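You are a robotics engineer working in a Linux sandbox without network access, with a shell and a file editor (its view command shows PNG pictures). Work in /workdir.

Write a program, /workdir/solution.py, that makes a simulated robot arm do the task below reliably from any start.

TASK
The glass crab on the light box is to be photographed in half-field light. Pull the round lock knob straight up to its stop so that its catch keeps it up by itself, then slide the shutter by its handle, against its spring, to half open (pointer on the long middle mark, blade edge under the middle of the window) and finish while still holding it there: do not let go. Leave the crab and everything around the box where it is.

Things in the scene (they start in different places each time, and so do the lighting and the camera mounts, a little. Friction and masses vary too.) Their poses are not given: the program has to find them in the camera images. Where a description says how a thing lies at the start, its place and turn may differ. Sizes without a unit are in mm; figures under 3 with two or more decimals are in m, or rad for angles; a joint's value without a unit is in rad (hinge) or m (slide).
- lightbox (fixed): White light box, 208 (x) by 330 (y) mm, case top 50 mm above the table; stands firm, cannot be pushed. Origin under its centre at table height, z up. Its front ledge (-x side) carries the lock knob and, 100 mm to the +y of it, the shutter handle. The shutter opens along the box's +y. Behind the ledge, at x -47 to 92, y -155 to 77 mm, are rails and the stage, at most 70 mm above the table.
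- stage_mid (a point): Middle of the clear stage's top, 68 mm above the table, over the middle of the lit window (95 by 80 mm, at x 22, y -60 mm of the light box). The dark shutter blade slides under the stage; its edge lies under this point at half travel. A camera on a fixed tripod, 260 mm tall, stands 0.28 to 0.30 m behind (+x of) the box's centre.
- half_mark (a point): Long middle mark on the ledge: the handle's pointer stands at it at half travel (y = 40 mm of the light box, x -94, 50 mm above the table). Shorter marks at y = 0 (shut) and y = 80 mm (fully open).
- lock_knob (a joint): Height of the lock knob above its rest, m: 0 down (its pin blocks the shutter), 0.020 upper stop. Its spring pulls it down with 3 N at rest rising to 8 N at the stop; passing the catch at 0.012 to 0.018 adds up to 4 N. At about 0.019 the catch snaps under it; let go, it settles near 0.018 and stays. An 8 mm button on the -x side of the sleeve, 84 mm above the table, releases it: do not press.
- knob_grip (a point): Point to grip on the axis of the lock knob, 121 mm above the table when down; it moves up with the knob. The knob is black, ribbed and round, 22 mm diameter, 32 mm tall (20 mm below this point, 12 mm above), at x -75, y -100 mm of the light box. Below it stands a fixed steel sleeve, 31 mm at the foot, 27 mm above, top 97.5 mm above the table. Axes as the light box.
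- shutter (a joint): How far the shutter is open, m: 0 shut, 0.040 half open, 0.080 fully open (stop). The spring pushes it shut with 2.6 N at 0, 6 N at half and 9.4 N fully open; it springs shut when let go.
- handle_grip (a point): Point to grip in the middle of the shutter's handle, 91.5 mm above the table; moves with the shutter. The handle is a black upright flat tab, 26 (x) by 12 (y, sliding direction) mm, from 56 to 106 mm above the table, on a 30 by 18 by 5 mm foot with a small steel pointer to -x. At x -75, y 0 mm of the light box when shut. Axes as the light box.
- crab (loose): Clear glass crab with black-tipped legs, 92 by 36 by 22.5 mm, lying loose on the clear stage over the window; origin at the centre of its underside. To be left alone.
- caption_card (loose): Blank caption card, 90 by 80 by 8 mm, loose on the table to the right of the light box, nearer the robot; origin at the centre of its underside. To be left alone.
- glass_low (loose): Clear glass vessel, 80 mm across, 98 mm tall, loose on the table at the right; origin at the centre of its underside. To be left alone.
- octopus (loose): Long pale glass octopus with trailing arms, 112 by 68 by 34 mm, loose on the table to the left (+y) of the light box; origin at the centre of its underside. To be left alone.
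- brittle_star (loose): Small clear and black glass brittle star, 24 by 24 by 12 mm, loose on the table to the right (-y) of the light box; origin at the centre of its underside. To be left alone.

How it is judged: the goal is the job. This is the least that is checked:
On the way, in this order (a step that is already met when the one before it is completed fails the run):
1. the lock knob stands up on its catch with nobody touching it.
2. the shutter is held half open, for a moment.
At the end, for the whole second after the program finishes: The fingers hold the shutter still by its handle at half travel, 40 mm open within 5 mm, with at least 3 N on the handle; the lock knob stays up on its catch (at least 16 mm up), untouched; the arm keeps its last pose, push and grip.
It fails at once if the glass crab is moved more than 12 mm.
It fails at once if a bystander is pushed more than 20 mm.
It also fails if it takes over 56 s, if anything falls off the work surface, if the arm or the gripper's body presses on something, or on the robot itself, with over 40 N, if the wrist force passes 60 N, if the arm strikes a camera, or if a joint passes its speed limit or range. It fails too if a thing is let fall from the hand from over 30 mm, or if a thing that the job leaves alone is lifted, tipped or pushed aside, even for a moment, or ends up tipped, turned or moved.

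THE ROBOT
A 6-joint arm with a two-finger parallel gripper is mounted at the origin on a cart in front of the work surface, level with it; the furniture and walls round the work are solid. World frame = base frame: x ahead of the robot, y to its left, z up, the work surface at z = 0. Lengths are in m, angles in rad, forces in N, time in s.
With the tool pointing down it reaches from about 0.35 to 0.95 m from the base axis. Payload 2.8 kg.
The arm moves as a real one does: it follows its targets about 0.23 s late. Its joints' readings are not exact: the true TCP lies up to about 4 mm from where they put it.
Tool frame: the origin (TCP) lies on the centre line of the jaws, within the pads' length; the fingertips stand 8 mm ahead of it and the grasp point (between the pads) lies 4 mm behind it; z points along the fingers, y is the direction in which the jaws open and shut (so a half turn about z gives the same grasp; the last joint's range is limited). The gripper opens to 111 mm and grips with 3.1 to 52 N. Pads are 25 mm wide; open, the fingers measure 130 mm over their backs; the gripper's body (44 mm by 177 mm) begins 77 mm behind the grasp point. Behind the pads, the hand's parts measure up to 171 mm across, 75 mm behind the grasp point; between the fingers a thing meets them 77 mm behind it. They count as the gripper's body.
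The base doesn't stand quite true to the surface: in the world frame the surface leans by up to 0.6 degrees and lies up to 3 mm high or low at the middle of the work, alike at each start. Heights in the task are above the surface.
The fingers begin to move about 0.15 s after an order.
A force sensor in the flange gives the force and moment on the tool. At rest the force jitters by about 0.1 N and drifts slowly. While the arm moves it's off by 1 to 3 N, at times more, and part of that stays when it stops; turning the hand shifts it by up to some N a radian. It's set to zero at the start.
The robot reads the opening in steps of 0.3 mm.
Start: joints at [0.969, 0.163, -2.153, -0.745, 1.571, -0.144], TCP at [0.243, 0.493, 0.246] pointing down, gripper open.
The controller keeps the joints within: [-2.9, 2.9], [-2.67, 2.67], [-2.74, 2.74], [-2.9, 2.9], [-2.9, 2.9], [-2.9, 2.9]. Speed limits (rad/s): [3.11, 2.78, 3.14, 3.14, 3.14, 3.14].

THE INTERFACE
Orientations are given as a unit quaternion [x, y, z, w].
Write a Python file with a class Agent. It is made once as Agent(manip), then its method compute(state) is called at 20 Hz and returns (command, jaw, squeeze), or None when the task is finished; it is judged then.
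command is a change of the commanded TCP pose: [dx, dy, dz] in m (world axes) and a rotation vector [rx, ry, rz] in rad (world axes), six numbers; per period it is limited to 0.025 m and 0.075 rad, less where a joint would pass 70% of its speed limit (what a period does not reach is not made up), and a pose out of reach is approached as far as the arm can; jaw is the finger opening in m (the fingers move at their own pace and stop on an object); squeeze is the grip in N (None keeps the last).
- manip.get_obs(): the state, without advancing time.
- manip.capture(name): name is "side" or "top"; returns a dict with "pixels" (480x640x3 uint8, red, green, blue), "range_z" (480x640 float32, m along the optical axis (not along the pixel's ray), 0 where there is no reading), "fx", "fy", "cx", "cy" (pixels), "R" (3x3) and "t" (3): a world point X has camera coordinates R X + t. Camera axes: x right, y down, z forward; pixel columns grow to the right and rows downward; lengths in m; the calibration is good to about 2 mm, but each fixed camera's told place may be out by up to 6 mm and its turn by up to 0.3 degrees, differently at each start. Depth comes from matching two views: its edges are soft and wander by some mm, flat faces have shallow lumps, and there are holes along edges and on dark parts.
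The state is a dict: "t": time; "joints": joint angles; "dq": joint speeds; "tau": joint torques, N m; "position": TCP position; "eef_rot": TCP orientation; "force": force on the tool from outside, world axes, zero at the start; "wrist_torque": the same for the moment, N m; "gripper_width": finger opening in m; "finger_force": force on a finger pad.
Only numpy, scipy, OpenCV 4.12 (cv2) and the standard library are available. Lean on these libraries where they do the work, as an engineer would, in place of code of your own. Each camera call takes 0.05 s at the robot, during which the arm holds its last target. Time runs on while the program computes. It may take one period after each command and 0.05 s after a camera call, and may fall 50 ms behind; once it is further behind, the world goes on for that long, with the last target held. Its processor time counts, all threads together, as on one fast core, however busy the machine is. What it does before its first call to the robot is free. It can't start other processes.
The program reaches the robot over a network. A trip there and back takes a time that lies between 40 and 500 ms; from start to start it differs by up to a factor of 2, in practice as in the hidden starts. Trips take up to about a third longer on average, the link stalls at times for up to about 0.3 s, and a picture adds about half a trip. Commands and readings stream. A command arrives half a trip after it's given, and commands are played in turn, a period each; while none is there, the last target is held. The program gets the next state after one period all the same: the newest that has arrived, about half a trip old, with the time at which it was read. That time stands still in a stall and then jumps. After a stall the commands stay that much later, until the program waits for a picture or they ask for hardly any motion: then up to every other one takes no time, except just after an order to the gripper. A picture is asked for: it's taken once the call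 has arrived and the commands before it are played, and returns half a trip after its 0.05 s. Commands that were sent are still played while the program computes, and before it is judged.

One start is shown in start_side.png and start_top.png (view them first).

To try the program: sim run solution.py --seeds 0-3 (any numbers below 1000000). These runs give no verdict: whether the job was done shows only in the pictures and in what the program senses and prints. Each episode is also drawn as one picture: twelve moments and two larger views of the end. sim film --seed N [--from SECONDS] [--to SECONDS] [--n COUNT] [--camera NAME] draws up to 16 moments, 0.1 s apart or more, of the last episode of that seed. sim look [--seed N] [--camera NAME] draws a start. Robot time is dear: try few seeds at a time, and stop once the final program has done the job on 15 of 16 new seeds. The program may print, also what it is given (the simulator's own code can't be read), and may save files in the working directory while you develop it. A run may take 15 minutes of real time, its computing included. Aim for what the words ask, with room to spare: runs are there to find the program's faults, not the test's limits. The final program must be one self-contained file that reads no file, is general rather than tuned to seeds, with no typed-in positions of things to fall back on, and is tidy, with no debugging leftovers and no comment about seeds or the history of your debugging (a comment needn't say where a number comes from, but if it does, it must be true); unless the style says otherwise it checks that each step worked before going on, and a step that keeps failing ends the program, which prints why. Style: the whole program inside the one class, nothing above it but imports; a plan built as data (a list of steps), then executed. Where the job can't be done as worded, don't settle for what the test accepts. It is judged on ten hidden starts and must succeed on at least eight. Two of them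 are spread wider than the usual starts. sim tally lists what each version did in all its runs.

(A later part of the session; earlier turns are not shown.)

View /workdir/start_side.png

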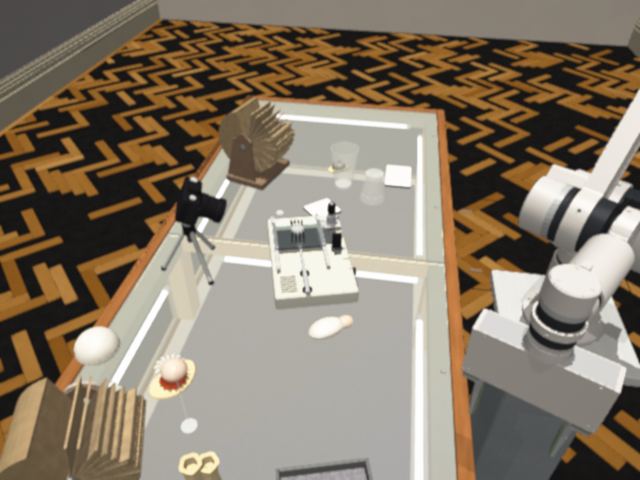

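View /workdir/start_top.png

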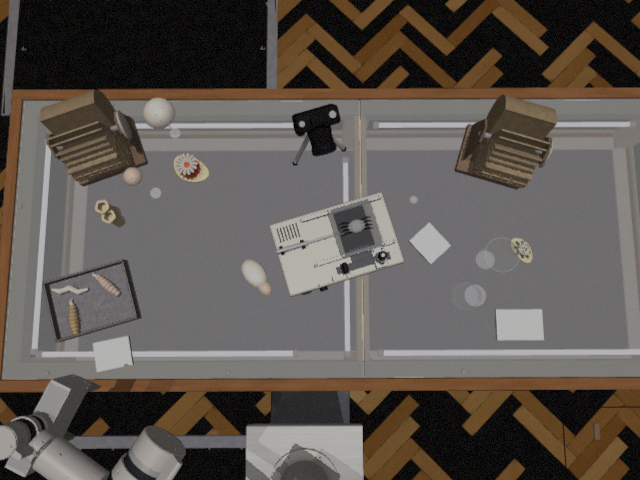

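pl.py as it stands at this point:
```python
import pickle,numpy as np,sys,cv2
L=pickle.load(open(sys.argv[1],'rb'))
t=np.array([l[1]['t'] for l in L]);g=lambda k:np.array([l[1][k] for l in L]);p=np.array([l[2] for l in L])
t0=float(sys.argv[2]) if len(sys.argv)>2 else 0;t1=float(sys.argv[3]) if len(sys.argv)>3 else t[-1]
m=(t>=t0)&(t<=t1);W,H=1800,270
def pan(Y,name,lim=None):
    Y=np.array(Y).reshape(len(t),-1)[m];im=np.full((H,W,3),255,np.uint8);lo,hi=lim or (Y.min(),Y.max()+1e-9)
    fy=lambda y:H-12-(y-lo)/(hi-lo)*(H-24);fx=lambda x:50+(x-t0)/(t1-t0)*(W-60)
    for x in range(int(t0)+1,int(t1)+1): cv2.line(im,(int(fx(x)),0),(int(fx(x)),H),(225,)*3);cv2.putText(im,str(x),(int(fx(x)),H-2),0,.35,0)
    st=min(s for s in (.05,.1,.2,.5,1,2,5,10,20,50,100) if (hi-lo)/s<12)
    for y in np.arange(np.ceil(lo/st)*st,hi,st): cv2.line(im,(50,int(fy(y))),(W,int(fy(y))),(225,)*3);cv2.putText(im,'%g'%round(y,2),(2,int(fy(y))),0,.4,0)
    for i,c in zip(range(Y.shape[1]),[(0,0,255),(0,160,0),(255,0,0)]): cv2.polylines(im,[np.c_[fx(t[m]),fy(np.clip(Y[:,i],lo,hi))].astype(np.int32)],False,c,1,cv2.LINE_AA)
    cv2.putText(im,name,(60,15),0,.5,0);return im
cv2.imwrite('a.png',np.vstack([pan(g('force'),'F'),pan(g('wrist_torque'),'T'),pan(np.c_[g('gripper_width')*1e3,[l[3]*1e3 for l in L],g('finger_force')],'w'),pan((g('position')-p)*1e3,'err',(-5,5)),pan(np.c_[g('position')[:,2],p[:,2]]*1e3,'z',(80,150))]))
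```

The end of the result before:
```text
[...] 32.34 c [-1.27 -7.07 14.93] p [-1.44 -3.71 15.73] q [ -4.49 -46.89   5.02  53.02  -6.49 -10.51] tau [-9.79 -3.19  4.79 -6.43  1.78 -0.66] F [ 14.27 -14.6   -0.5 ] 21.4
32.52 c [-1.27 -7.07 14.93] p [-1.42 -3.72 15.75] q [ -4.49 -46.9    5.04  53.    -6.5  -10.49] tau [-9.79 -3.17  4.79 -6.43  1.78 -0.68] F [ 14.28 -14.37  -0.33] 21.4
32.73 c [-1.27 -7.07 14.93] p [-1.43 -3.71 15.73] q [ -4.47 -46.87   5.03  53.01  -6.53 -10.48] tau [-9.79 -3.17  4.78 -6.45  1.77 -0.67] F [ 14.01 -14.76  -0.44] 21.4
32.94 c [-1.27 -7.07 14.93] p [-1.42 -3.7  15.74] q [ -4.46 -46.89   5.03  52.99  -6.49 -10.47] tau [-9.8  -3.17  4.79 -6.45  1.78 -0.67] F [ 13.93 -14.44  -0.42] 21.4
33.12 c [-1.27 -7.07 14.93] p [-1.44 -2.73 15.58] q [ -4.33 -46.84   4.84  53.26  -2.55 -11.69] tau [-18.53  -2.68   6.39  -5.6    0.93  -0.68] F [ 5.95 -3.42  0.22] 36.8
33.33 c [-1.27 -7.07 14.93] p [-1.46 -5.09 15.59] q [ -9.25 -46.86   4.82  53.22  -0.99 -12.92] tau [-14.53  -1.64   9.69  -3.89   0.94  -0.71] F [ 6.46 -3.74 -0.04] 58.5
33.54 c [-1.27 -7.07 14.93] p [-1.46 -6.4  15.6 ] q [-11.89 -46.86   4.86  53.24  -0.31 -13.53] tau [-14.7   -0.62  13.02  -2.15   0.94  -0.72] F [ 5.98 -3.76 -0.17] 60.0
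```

```bash
cd /workdir; cat > solution.py <<'E'
from collections import Counter, deque

import cv2
import numpy as np
from scipy import ndimage, optimize
from scipy.spatial.transform import Rotation


class Agent:
    """Latches the light box's lock knob up, then holds its shutter half open.

    The top camera gives the box's turn and rough place. The place is then
    refined by closing the jaws lightly on the knob and on the handle, so that
    errors of the camera and of the arm drop out. Each step of the plan is a
    generator that yields one arm command a period and raises StepFailed if
    its check does not pass. Units are m, rad, N and s.
    """

    class StepFailed(Exception):
        """A step's check did not pass."""

    PERIOD = 0.05
    TRIES = 3
    X, Y, Z = np.eye(3)

    # The light box, in its own frame.
    BOX_SIZE = np.array([0.208, 0.330])
    BOX_TOP = 0.050
    STAGE = np.array([0.022, -0.060, 0.068])
    KNOB = np.array([-0.075, -0.100, 0.121])
    KNOB_WIDTH = 0.022
    KNOB_STROKE = 0.020
    HANDLE = np.array([-0.075, 0.0, 0.0915])
    HANDLE_WIDTH = 0.012
    HALF_OPEN = 0.040

    # The hand.
    GRASP_TO_TCP = 0.004
    CLEAR_HEIGHT = 0.190   # of the grasp point: the fingertips pass over the raised knob
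    WIDE_JAW = 0.070
    NARROW_JAW = 0.045
    FEEL_SQUEEZE = 4.0
    KNOB_SQUEEZE = 25.0
    HANDLE_SQUEEZE = 14.0

    # Moving in contact.
    STOP_PULL = 13.0       # more than the knob's spring and catch ask for
    MAX_LOAD = 25.0
    SIDE_LOAD_BAND = 3.0
    SIDE_GIVE = 0.00012    # m/s for each N of side load beyond the band

    def __init__(self, manip):
        self.manip = manip
        self.history = deque(maxlen=40)
        self.stale_periods = 0
        self.target = self.target_turn = None
        self.jaw, self.squeeze = self.WIDE_JAW, self.FEEL_SQUEEZE
        self.force_zero = np.zeros(3)
        self.box_origin = self.box_yaw = self.box_axes = None
        self.script = self.execute(self.make_plan())

    def compute(self, state):
        self.observe(state)
        if self.target is None:
            self.target = np.array(state["position"], float)
            self.target_turn = Rotation.from_quat(state["eef_rot"])
        command = next(self.script, None)
        return None if command is None else (command, self.jaw, self.squeeze)

    # ------------------------------------------------------------------ plan

    def make_plan(self):
        """Rows of (name, action, arguments, step to go back to on failure)."""
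        return [
            ("find box", self.find_box, (), "find box"),
            ("reach knob", self.reach_knob, (), "reach knob"),
            ("feel knob in x", self.feel_knob, (self.X,), "reach knob"),
            ("feel knob in y", self.feel_knob, (self.Y,), "reach knob"),
            ("grip knob", self.grip_knob, (), "feel knob in y"),
            ("pull knob", self.pull_knob, (), "feel knob in y"),
            ("check catch", self.check_catch, (), "feel knob in y"),
            ("reach handle", self.reach_handle, (), "reach handle"),
            ("grip handle", self.grip_handle, (), "grip handle"),
            ("slide shutter", self.slide_shutter, (self.HALF_OPEN,), "grip handle"),
            ("check hold", self.check_hold, (self.HALF_OPEN,), "slide shutter"),
        ]

    def execute(self, plan):
        names = [step[0] for step in plan]
        failures = Counter()
        index = 0
        while index < len(plan):
            name, action, arguments, back_to = plan[index]
            try:
                outcome = yield from action(*arguments)
            except self.StepFailed as reason:
                failures[name] += 1
                print(f"{self.now:5.1f} s  {name} failed: {reason}")
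                if failures[name] == self.TRIES:
                    print(f"Giving up: '{name}' failed {self.TRIES} times.")
                    return
                index = names.index(back_to)
            else:
                print(f"{self.now:5.1f} s  {name}: {outcome}")
                index += 1

    def require(self, condition, reason):
        if not condition:
            raise self.StepFailed(reason)

    # ----------------------------------------------------------------- steps

    def find_box(self):
        yield from self.rest()
        shot = self.manip.capture("top")
        origin, yaw = self.fit_box_outline(shot, *self.match_box_heights(shot))
        # The table is level with the base, more exactly than the camera can tell.
        self.box_origin = np.r_[origin[:2], 0.0]
        self.box_yaw, self.box_axes = yaw, self.yaw_matrix(yaw)
        return f"at {origin[:2].round(3)}, turned {np.degrees(yaw):.1f} deg"

    def reach_knob(self):
        yield from self.open_jaws(self.WIDE_JAW)
        if self.grasp_point[2] < self.CLEAR_HEIGHT:
            yield from self.move(np.r_[self.grasp_point[:2], self.CLEAR_HEIGHT])
        yield from self.move(np.r_[self.KNOB[:2], self.CLEAR_HEIGHT], self.X, speed=0.4)
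        yield from self.lower_to(self.KNOB)
        return "jaws round the knob"

    def feel_knob(self, axis):
        yield from self.open_jaws(self.WIDE_JAW)
        yield from self.move(self.KNOB, axis)
        yield from self.settle()
        shift = yield from self.feel_centre(self.KNOB, self.KNOB_WIDTH, axis)
        return f"{1000 * shift:+.1f} mm from where it was expected"

    def grip_knob(self):
        # Arriving from below takes up the joints' friction in the direction of the pull.
        yield from self.open_jaws(self.WIDE_JAW)
        yield from self.move(self.KNOB - 0.012 * self.Z)
        yield from self.move(self.KNOB, speed=0.03)
        yield from self.settle()
        self.zero_force()
        yield from self.close_jaws(self.FEEL_SQUEEZE)
        self.require(abs(self.width - self.KNOB_WIDTH) < 0.004, "the knob is not midway between the pads")
        yield from self.close_jaws(self.KNOB_SQUEEZE)
        return f"jaws at {1000 * self.width:.1f} mm"

    def pull_knob(self):
        start = self.grasp_point[2]

        def rise():
            return self.grasp_point[2] - start

        def stopped():
            near_top = rise() > self.KNOB_STROKE - 0.0015
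            return -self.load[2] > (self.STOP_PULL if near_top else self.MAX_LOAD)

        yield from self.push(self.Z, self.KNOB_STROKE - 0.002, 0.005, stopped)
        yield from self.push(self.Z, 0.010, 0.0012, stopped)
        yield from self.settle()
        height, pull = rise(), -self.load[2]
        report = f"rose {1000 * height:.1f} mm, pulling with {pull:.0f} N"
        yield from self.open_jaws(self.NARROW_JAW)
        self.require(height > self.KNOB_STROKE - 0.0015 and pull > self.STOP_PULL - 3.0,
                     f"the stop was not felt ({report})")
        return report

    def check_catch(self):
        """Close the jaws at a height that only a raised knob reaches."""
        yield from self.move(self.KNOB + 0.031 * self.Z)
        yield from self.settle()
        yield from self.close_jaws(self.FEEL_SQUEEZE)
        width = self.width
        yield from self.open_jaws(self.NARROW_JAW)
        self.require(width > self.KNOB_WIDTH / 2, "the knob did not stay up")
        return f"the knob stands up by itself (jaws stopped at {1000 * width:.1f} mm)"

    def reach_handle(self):
        yield from self.move(np.r_[self.grasp_point[:2], self.CLEAR_HEIGHT])
        yield from self.move(np.r_[self.HANDLE[:2], self.CLEAR_HEIGHT])
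        yield from self.lower_to(self.HANDLE - 0.003 * self.Y)
        return "jaws round the handle"

    def grip_handle(self):
        # Standing to the shut side, the first pad to touch presses the shutter on its stop.
        if self.jaw == 0.0:
            yield from self.move(self.HANDLE - 0.003 * self.Y, speed=0.03)
            yield from self.open_jaws(self.NARROW_JAW)
            yield from self.settle()
        shift = yield from self.feel_centre(self.HANDLE, self.HANDLE_WIDTH, self.Y)
        yield from self.push(self.Y, 0.007, 0.010, self.holds_handle)
        yield from self.settle()
        self.require(self.holds_handle(), f"the jaws stand at {1000 * self.width:.1f} mm")
        yield from self.close_jaws(self.HANDLE_SQUEEZE)
        return f"{1000 * shift:+.1f} mm from where it was expected"

    def slide_shutter(self, opening):
        """Slide until the measured travel is right: under load the arm stops short of its target."""
        def blocked():
            return abs(self.load[1]) > self.MAX_LOAD

        for _ in range(6):
            remaining = opening - self.shutter_opening
            if abs(remaining) < 0.0007:
                return f"{1000 * self.shutter_opening:.1f} mm open"
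            yield from self.push(np.sign(remaining) * self.Y, abs(remaining), 0.012, blocked)
            yield from self.settle()
            self.require(not blocked(), "the shutter is blocked")
            self.require(self.holds_handle(), "the handle is not held")
        raise self.StepFailed(f"the shutter stays at {1000 * self.shutter_opening:.1f} mm")

    def check_hold(self, opening):
        yield from self.wait_until(lambda: self.is_still(0.8), "the arm does not come to rest")
        grip, spring = self.history[-1]["finger_force"], -self.load[1]
        report = f"{1000 * self.shutter_opening:.1f} mm open, grip {grip:.0f} N, spring {spring:.1f} N"
        self.require(self.holds_handle() and grip > self.HANDLE_SQUEEZE / 2
                     and abs(self.shutter_opening - opening) < 0.0015, report)
        return report

    # ------------------------------------------------------- arm and gripper

    def rest(self):
        yield np.zeros(6)

    def wait_until(self, condition, complaint, timeout=3.0):
        start = self.now
        while not condition():
            self.require(self.now - start < timeout, complaint)
            yield from self.rest()

    def settle(self):
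        """Wait until all commands sent are played and the arm has stopped."""
        self.manip.capture("top")   # returns only once the commands before it are played
        self.observe(self.manip.get_obs())
        played = self.now
        yield from self.wait_until(lambda: self.now > played + 0.35 and self.is_still(0.2),
                                   "the arm does not come to rest")

    def move(self, point, jaw_axis=None, speed=0.15, turn_speed=1.2):
        """Take the grasp point smoothly to a point of the box's frame, tool down."""
        goal = self.box_origin + self.box_axes @ point - self.GRASP_TO_TCP * self.Z
        turn = self.target_turn if jaw_axis is None else self.tool_turn(jaw_axis)
        change = np.r_[goal - self.target, (turn * self.target_turn.inv()).as_rotvec()]
        duration = np.pi / 2 * max(np.linalg.norm(change[:3]) / speed,
                                   np.linalg.norm(change[3:]) / turn_speed)
        phases = np.linspace(0.0, np.pi, max(int(duration / self.PERIOD), 5) + 2)
        self.target, self.target_turn = goal, turn
        for share in np.diff(-np.cos(phases) / 2):
            yield share * change

    def tool_turn(self, jaw_axis):
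        """Tool down with the jaws along the box's X or Y, keeping the last joint off its limits."""
        yaw = self.box_yaw
        if jaw_axis[0]:
            knob = self.box_origin + self.box_axes @ self.KNOB
            yaw += np.pi / 2 if yaw - np.arctan2(knob[1], knob[0]) < 0.5 else -np.pi / 2
        return Rotation.from_euler("xz", [np.pi, yaw])

    def lower_to(self, point):
        yield from self.move(point, speed=0.10)
        yield from self.settle()
        miss = np.linalg.norm(self.grasp_point - point)
        self.require(miss < 0.004, f"the hand stopped {1000 * miss:.0f} mm from its goal")

    def push(self, direction, distance, speed, until):
        """Go along a box axis in contact, giving way to side loads; pause while the link stalls."""
        while distance > 0 and not until():
            if self.stale_periods > 1:
                yield from self.rest()
                continue
            advance = min(speed * self.PERIOD, distance)
            distance -= advance
            side = self.load - direction * (self.load @ direction)
            side -= np.clip(side, -self.SIDE_LOAD_BAND, self.SIDE_LOAD_BAND)
            change = self.box_axes @ (advance * direction + self.SIDE_GIVE * self.PERIOD * side)
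            self.target = self.target + change
            yield np.r_[change, np.zeros(3)]

    def open_jaws(self, width):
        self.jaw = width
        yield from self.wait_until(lambda: self.width > min(width - 0.003, 0.040), "the jaws do not open")

    def close_jaws(self, squeeze):
        def closed():
            recent = self.recent(0.2)
            steady = np.ptp([state["gripper_width"] for state in recent]) < 0.0004
            return steady and (recent[0]["finger_force"] > 0.7 * squeeze or self.width < 0.002)

        self.jaw, self.squeeze = 0.0, squeeze
        yield from self.wait_until(closed, "the jaws do not close")

    def feel_centre(self, point, thickness, axis):
        """Close lightly on a part of the box, and move the box's frame to where the part is felt.

        The jaws stop when the nearer pad touches. What is left of the opening
        tells how far off centre the part is, and the force tells on which side.
        """
        self.zero_force()
        yield from self.close_jaws(self.FEEL_SQUEEZE)
        self.require(self.width > thickness / 2, "the jaws closed on nothing")
        off_centre = np.sign(self.load @ axis) * max(self.width - thickness, 0.0) / 2
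        shift = (self.grasp_point - point) @ axis + off_centre
        self.box_origin = self.box_origin + self.box_axes @ (shift * axis)
        return shift

    # --------------------------------------------------------------- sensing

    def observe(self, state):
        if self.history and state["t"] <= self.now:
            self.stale_periods += 1
        else:
            self.stale_periods = 0
            self.history.append(state)

    def recent(self, duration):
        """The newest states that together span at least the duration."""
        first = sum(state["t"] <= self.now - duration for state in self.history) - 1
        return list(self.history)[max(first, 0):]

    def is_still(self, duration):
        return np.ptp([state["position"] for state in self.recent(duration)], axis=0).max() < 0.0002

    def mean_force(self):
        return np.mean([state["force"] for state in self.recent(0.08)], axis=0)

    def zero_force(self):
        self.force_zero = self.mean_force()

    def holds_handle(self):
        return abs(self.width - self.HANDLE_WIDTH) < 0.0015

    @property
    def now(self):
        return self.history[-1]["t"]

    @property
    def width(self):
        return self.history[-1]["gripper_width"]

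    @property
    def load(self):
        """Force on the tool since it was last zeroed, in the box's axes."""
        return (self.mean_force() - self.force_zero) @ self.box_axes

    @property
    def grasp_point(self):
        """The measured grasp point in the box's frame."""
        world = np.asarray(self.history[-1]["position"]) + self.GRASP_TO_TCP * self.Z
        return (world - self.box_origin) @ self.box_axes

    @property
    def shutter_opening(self):
        """The shutter's travel, while its handle is held."""
        return self.grasp_point[1] - self.HANDLE[1]

    # ---------------------------------------------------------------- vision

    @staticmethod
    def yaw_matrix(yaw):
        return Rotation.from_euler("z", yaw).as_matrix()

    @staticmethod
    def project(shot, points):
        """Rows and columns at which world points appear."""
        cam = points @ np.transpose(shot["R"]) + shot["t"]
        return (shot["fy"] * cam[..., 1] / cam[..., 2] + shot["cy"],
                shot["fx"] * cam[..., 0] / cam[..., 2] + shot["cx"])

    @staticmethod
    def cloud(shot):
        depth = shot["range_z"]
        row, col = np.indices(depth.shape)
        cam = np.dstack([(col - shot["cx"]) / shot["fx"] * depth,
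                         (row - shot["cy"]) / shot["fy"] * depth, depth])
        return (cam[depth > 0] - shot["t"]) @ np.asarray(shot["R"])

    def match_box_heights(self, shot):
        """Rough origin and yaw of the box: match its heights to a map of the table within reach."""
        corner, cell, shape = np.array([0.20, -0.60]), 0.005, (160, 240)
        points = self.cloud(shot)
        index = np.floor((points[:, :2] - corner) / cell).astype(int)
        keep = np.all((index >= 0) & (index < shape), axis=1) & (points[:, 2] > -0.03)
        points, cells = points[keep], np.ravel_multi_index(index[keep].T, shape)

        basis = np.c_[points[:, :2], np.ones(len(points))]
        table = np.array([0.0, 0.0, np.median(points[:, 2])])
        for band in (0.015, 0.008, 0.005):
            flat = np.abs(points[:, 2] - basis @ table) < band
            table = np.linalg.lstsq(basis[flat], points[flat, 2], rcond=None)[0]
        height = np.clip(points[:, 2] - basis @ table, 0.0, 0.08)
        count = np.bincount(cells, minlength=np.prod(shape))
        heights = np.bincount(cells, height, np.prod(shape)) / np.maximum(count, 1)

        half = 46
        heights = np.pad(heights.reshape(shape), half).astype(np.float32)
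        grid = np.moveaxis(np.mgrid[-half:half + 1, -half:half + 1], 0, -1) * cell
        matches = []
        for yaw in np.radians(np.arange(-90, 91, 3)):   # the ledge faces the robot
            local = grid @ self.yaw_matrix(yaw)[:2, :2]
            outside = np.max(np.abs(local) - self.BOX_SIZE / 2, axis=-1)
            model = np.where(outside < 0, self.BOX_TOP, 0.0).astype(np.float32)
            model[np.all(np.abs(local - self.STAGE[:2]) < 0.065, axis=-1)] = self.STAGE[2]
            mask = (outside < 0.02).astype(np.float32)
            cost, _, (col, row), _ = cv2.minMaxLoc(
                cv2.matchTemplate(heights, model, cv2.TM_SQDIFF, mask=mask))
            matches.append((cost / mask.sum(), row, col, yaw))
        misfit, row, col, yaw = min(matches)
        self.require(misfit < 0.02 ** 2, "nothing on the table has the box's shape")
        centre = corner + (np.array([row, col]) + 0.5) * cell
        return np.r_[centre, table @ np.r_[centre, 1.0]], yaw

    def fit_box_outline(self, shot, origin, yaw):
        """Refine origin and yaw on the edge of the white case top in the colour picture."""
        grey = cv2.GaussianBlur(shot["pixels"].mean(axis=2), (0, 0), 0.6)
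        along = np.linspace(-0.9, 0.9, 30)
        normals = np.repeat([[1.0, 0], [-1, 0], [0, 1], [0, -1]], len(along), axis=0)
        rim = (normals + np.abs(normals[:, ::-1]) * np.tile(along, 4)[:, None]) * self.BOX_SIZE / 2
        lever = rim[:, 0] * normals[:, 1] - rim[:, 1] * normals[:, 0]
        design = np.c_[normals, lever, np.ones(len(rim))]   # shift in x and y, turn, growth
        for reach in (0.012, 0.005):
            offsets = np.arange(-reach, reach, 0.0005)
            local = rim[:, None] + offsets[:, None] * normals[:, None]
            local = np.dstack([local, np.full(local.shape[:2], self.BOX_TOP)])
            pixels = self.project(shot, origin + local @ self.yaw_matrix(yaw).T)
            profiles = ndimage.map_coordinates(grey, pixels, order=1)
            edge = offsets[ndimage.gaussian_filter1d(profiles, 3, axis=1, order=1).argmin(axis=1)]
            fit = optimize.least_squares(lambda p: design @ p - edge, np.zeros(4),
                                         loss="soft_l1", f_scale=0.0007)
            origin = origin + self.yaw_matrix(yaw) @ np.r_[fit.x[:2], 0.0]
            yaw += fit.x[2]
        self.require(np.mean(np.abs(fit.fun) < 0.002) > 0.6, "the box's outline is unclear")
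        return origin, yaw
E
cat > tail.txt <<'E'


_Base = Agent
class Agent(_Base):
    def compute(self, state):
        import pickle, os
        if not hasattr(self, 'log'): self.log = []
        r = super().compute(state)
        s = dict(state)
        if self.box_axes is not None: s['force'] = self.load
        self.log.append(('', s, self.target.copy(), self.jaw))
        if r is None:
            n = 'data/l%d' % round(1e4*self.box_origin[0]); print(n, self.load.round(1))
            pickle.dump(self.log, open(n + '.pkl', 'wb'))
            pickle.dump((self.manip.capture('top'), self.manip.capture('side'), self.box_origin, self.box_yaw), open(n + '.img', 'wb'))
        return r
E
cat solution.py tail.txt > dev.py; sim run dev.py --seeds 0-1
```

```text
seed 0: ran (41.88 s, 0.33 s of it while the program computed)
  peaks (forces smoothed over 0.04 s; joint_speed as a share of its limit): {'wrist_N': 25.37, 'joint_speed': 0.36}
  printed:
      0.0 s  find box: at [ 0.627 -0.085], turned -15.8 deg
      5.8 s  reach knob: jaws round the knob
      8.0 s  feel knob in x: -1.1 mm from where it was expected
     12.5 s  feel knob in y: -4.3 mm from where it was expected
     16.7 s  grip knob: jaws at 21.4 mm
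     24.9 s  pull knob: rose 20.1 mm, pulling with 19 N
     27.8 s  check catch: the knob stands up by itself (jaws stopped at 21.7 mm)
     32.0 s  reach handle: jaws round the handle
     34.9 s  grip handle: -0.5 mm from where it was expected
     39.1 s  slide shutter: 40.2 mm open
     39.7 s  check hold: 40.2 mm open, grip 14 N, spring 6.5 N
    data/l6244 [-2.3 -6.5  3.1]
seed 1: ran (43.13 s, 0.3 s of it while the program computed)
  peaks (forces smoothed over 0.04 s; joint_speed as a share of its limit): {'wrist_N': 25.22, 'joint_speed': 0.37}
  printed:
      0.0 s  find box: at [ 0.651 -0.016], turned 23.6 deg
      5.9 s  reach knob: jaws round the knob
      8.2 s  feel knob in x: +0.1 mm from where it was expected
     12.9 s  feel knob in y: -10.1 mm from where it was expected
     16.4 s  grip knob: jaws at 21.4 mm
     24.9 s  pull knob: rose 20.1 mm, pulling with 20 N
     27.7 s  check catch: the knob stands up by itself (jaws stopped at 21.7 mm)
     31.9 s  reach handle: jaws round the handle
     35.1 s  grip handle: -0.3 mm from where it was expected
     40.2 s  slide shutter: 40.0 mm open
     40.8 s  check hold: 40.1 mm open, grip 14 N, spring 6.7 N
    data/l6555 [-0.3 -6.7  6.2]
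seed 0 drawn, picture: /workdir/pics/film_9_0.png
seed 1 drawn, picture: /workdir/pics/film_9_1.png
2 run
```

```bash
cd /workdir; python3 pl.py data/l6244.pkl; mv a.png b.png;python3 pl.py data/l6555.pkl
```

View /workdir/a.png

View /workdir/b.png

View /workdir/pics/film_9_1.png

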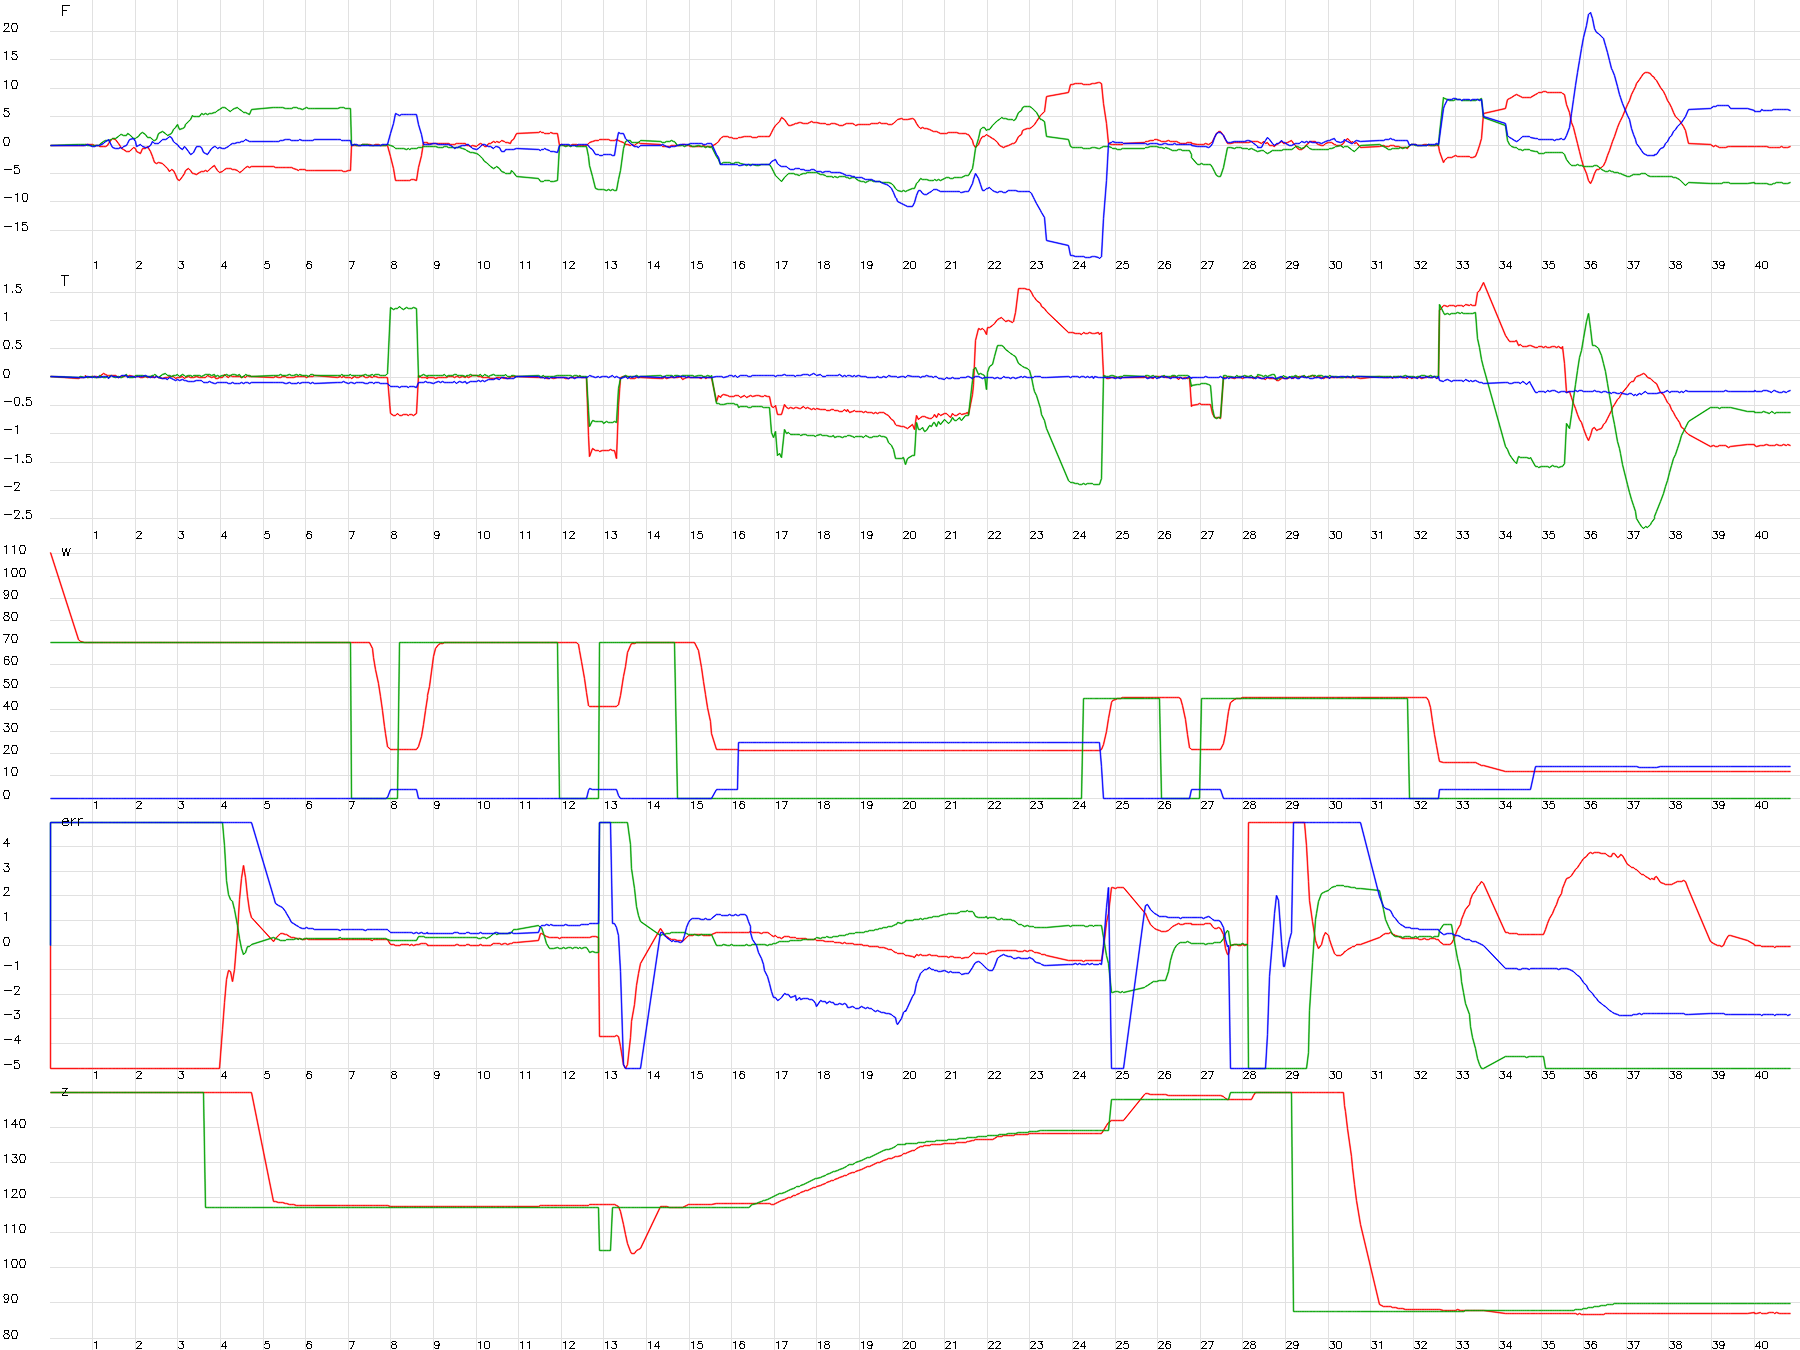

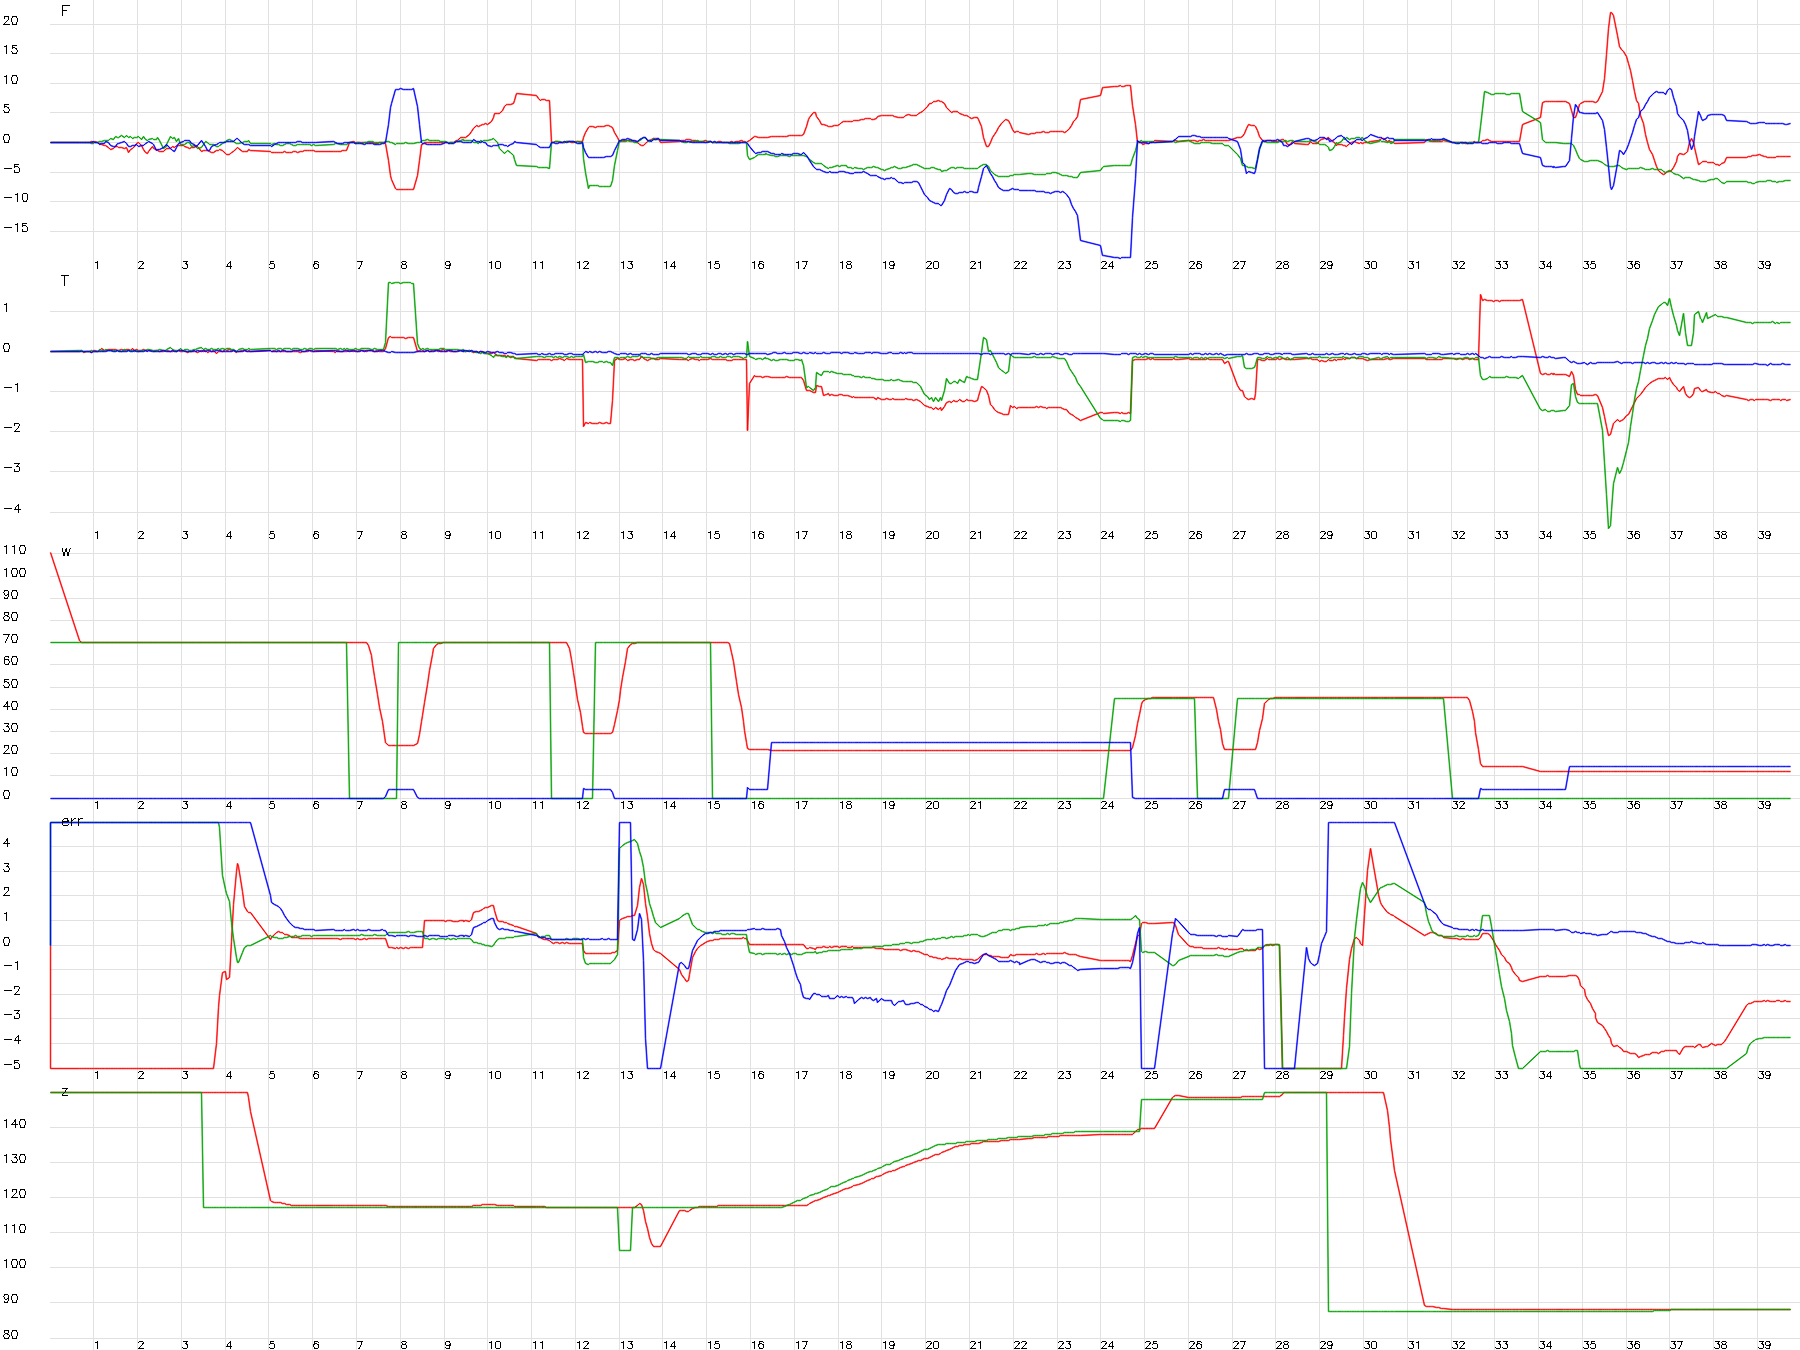

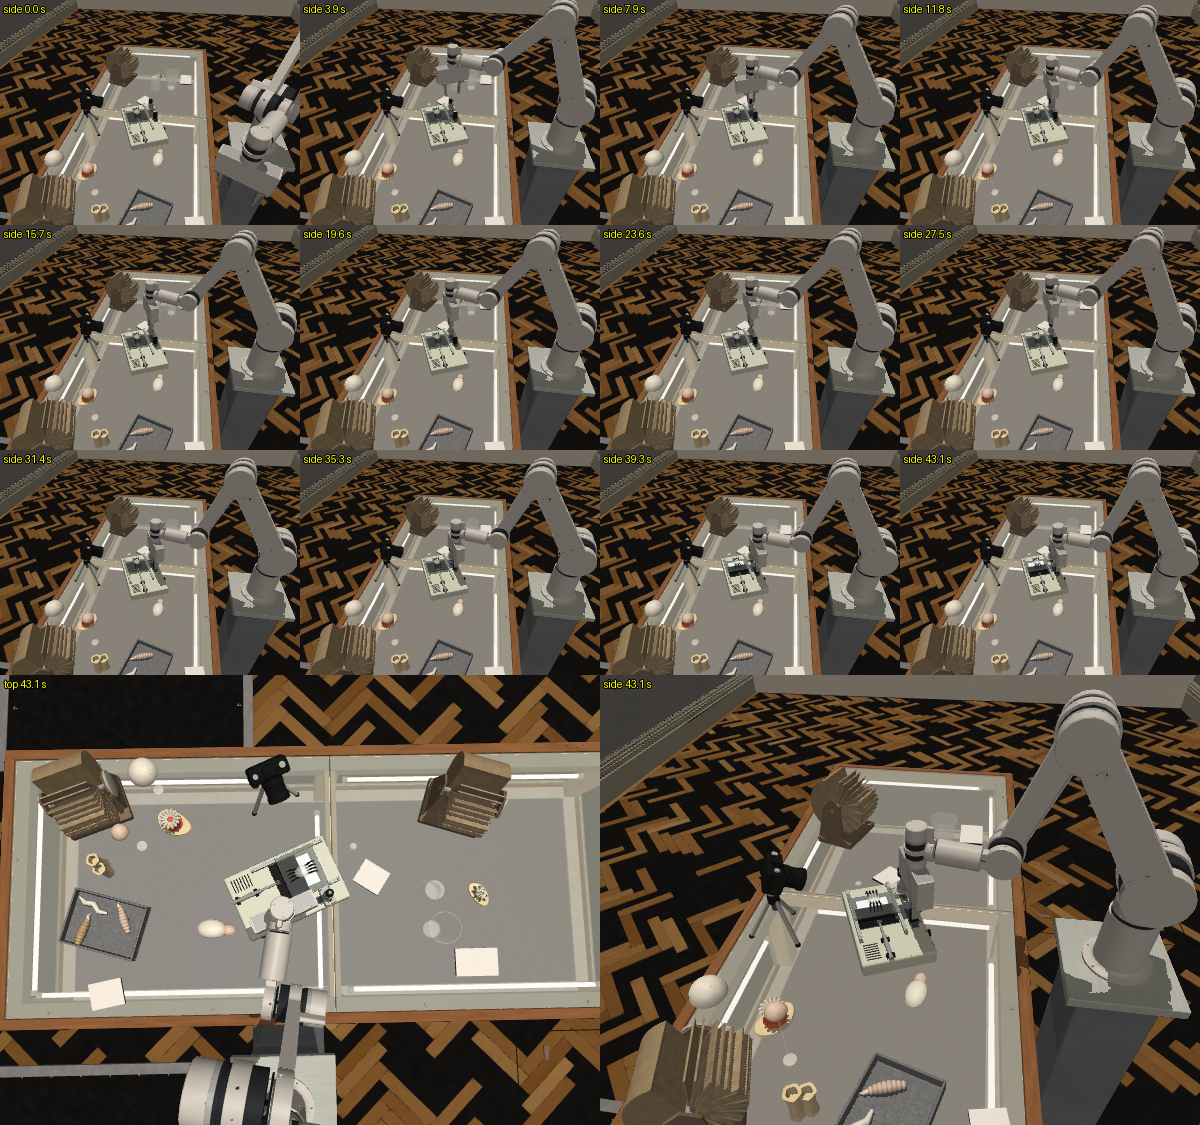

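```bash
cd /workdir; python3 - <<'E'
s=open('solution.py').read()
def rep(a,b):
    global s
    assert s.count(a)==1,a
    s=s.replace(a,b)
rep("self.width > min(width - 0.003, 0.040)","self.width > width - 0.005")
rep("SIDE_GIVE = 0.00012 ","SIDE_GIVE = 0.00009 ")
rep("NARROW_JAW = 0.045","NARROW_JAW = 0.055")
rep('''        yield from self.lower_to(self.KNOB)
        return "jaws round the knob"
''','''        return "above the knob"
''')
rep('''        yield from self.move(self.KNOB, axis)
        yield from self.settle()
''','''        yield from self.arrive(self.KNOB, axis)
''')
rep('''        yield from self.move(self.KNOB, speed=0.03)
        yield from self.settle()
''','''        yield from self.arrive(self.KNOB, speed=0.03)
''')
rep('''        yield from self.move(self.KNOB + 0.031 * self.Z)
        yield from self.settle()
''','''        yield from self.arrive(self.KNOB + 0.031 * self.Z)
''')
rep("self.KNOB_STROKE - 0.002, 0.005, stopped","self.KNOB_STROKE - 0.002, 0.006, stopped")
a=s.index("    def reach_handle");b=s.index("    def slide_shutter")
s=s[:a]+'''    def reach_handle(self):
        yield from self.move(np.r_[self.grasp_point[:2], self.CLEAR_HEIGHT])
        yield from self.move(np.r_[self.HANDLE[:2] - 0.012 * self.Y[:2], self.CLEAR_HEIGHT])
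        return "above the handle"

    def grip_handle(self):
        if self.holds_handle():
            yield from self.move(self.HANDLE, speed=0.03)
        yield from self.open_jaws(self.NARROW_JAW)
        # Arriving along the slide takes up the joints' friction. Stopping short makes
        # the first pad to touch press the shutter on its stop, which gives its zero.
        yield from self.move(self.HANDLE - 0.012 * self.Y, speed=0.12)
        yield from self.arrive(self.HANDLE - 0.002 * self.Y, speed=0.02)
        shift = yield from self.feel_centre(self.HANDLE, self.HANDLE_WIDTH, self.Y)
        self.require(self.load[1] > self.FEEL_SQUEEZE / 2, "the shutter's stop was not felt")
        yield from self.push(self.Y, 0.012, 0.005, self.holds_handle)
        yield from self.close_jaws(self.HANDLE_SQUEEZE)
        self.require(self.holds_handle(), f"the jaws stand at {1000 * self.width:.1f} mm")
        return f"{1000 * shift:+.1f} mm from where it was expected"

'''+s[b:]
rep('''    def lower_to(self, point):
        yield from self.move(point, speed=0.10)
''','''    def arrive(self, point, jaw_axis=None, speed=0.10):
        yield from self.move(point, jaw_axis, speed)
''')
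open('solution.py','w').write(s)
t=open('tail.txt').read()
t=t.replace("self.box_origin, self.box_yaw)","self.seen)")+'''
    def fit_box_outline(self, shot, *a):
        r = super().fit_box_outline(shot, *a); self.seen = (shot, *r); return r
'''
open('tail.txt','w').write(t)
E
cat solution.py tail.txt > dev.py; sim run dev.py --seeds 4-5
cat solution.py - > zt.py <<'E'

_B = Agent
class Agent(_B):
    def make_plan(self):
        return super().make_plan()[:4] + [('z', self.zt, (), 'z')]
    def zt(self):
        yield from self.open_jaws(.055)
        h=.024; d=.004
        for i in range(4):
            yield from self.arrive(self.KNOB + h*self.Z)
            z=self.grasp_point[2]-.012
            yield from self.close_jaws(4.)
            print('tips %.1f w %.1f'%(z*1e3,self.width*1e3))
            h+= d if self.width>.011 else -d; d/=2
            yield from self.open_jaws(.055)
E
sim run zt.py --seeds 2-3
```

```text
seed 4: ran (38.18 s, 0.28 s of it while the program computed)
  peaks (forces smoothed over 0.04 s; joint_speed as a share of its limit): {'wrist_N': 35.87, 'joint_speed': 0.36}
  printed:
      0.0 s  find box: at [0.618 0.001], turned -32.4 deg
      2.9 s  reach knob: above the knob
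      6.0 s  feel knob in x: +7.9 mm from where it was expected
     10.7 s  feel knob in y: -1.2 mm from where it was expected
     14.6 s  grip knob: jaws at 21.4 mm
     21.7 s  pull knob: rose 20.4 mm, pulling with 36 N
     24.8 s  check catch: the knob stands up by itself (jaws stopped at 21.7 mm)
     26.2 s  reach handle: above the handle
     30.5 s  grip handle: -0.4 mm from where it was expected
     35.6 s  slide shutter: 40.0 mm open
     36.2 s  check hold: 40.0 mm open, grip 14 N, spring 6.1 N
    data/l6234 [-2.7 -6.1  4. ]
seed 5: ran (38.11 s, 0.32 s of it while the program computed)
  peaks (forces smoothed over 0.04 s; joint_speed as a share of its limit): {'wrist_N': 24.33, 'joint_speed': 0.37}
  printed:
      0.0 s  find box: at [0.608 0.139], turned -14.0 deg
      2.8 s  reach knob: above the knob
      6.0 s  feel knob in x: +2.1 mm from where it was expected
     11.2 s  feel knob in y: -2.3 mm from where it was expected
     15.1 s  grip knob: jaws at 21.4 mm
     21.9 s  pull knob: rose 20.2 mm, pulling with 20 N
     24.6 s  check catch: the knob stands up by itself (jaws stopped at 21.7 mm)
     26.0 s  reach handle: above the handle
     30.4 s  grip handle: -0.5 mm from where it was expected
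     35.4 s  slide shutter: 40.0 mm open
     36.1 s  check hold: 40.0 mm open, grip 14 N, spring 6.2 N
    data/l6098 [ 0.5 -6.2  2.5]
seed 4 drawn, picture: /workdir/pics/film_11_4.png
seed 5 drawn, picture: /workdir/pics/film_11_5.png
2 run
seed 2: ran (27.28 s, 0.25 s of it while the program computed)
  peaks (forces smoothed over 0.04 s; joint_speed as a share of its limit): {'wrist_N': 11.24, 'joint_speed': 0.36}
  printed:
      0.0 s  find box: at [ 0.681 -0.032], turned 3.3 deg
      3.6 s  reach knob: above the knob
      6.8 s  feel knob in x: -3.7 mm from where it was expected
     11.9 s  feel knob in y: -5.1 mm from where it was expected
    tips 132.8 w 0.5
    tips 130.5 w 18.4
    tips 131.5 w 13.9
    tips 133.2 w 0.5
     25.8 s  z: None
seed 3: ran (27.65 s, 0.3 s of it while the program computed)
  peaks (forces smoothed over 0.04 s; joint_speed as a share of its limit): {'wrist_N': 9.59, 'joint_speed': 0.35}
  printed:
      0.0 s  find box: at [ 0.641 -0.042], turned 14.5 deg
      3.8 s  reach knob: above the knob
      7.2 s  feel knob in x: +0.3 mm from where it was expected
     12.4 s  feel knob in y: +2.0 mm from where it was expected
    tips 132.7 w 0.5
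    tips 130.6 w 18.6
    tips 131.1 w 15.9
    tips 133.1 w 0.5
     26.1 s  z: None
seed 2 drawn, picture: /workdir/pics/film_13_2.png
seed 3 drawn, picture: /workdir/pics/film_13_3.png
2 run
```

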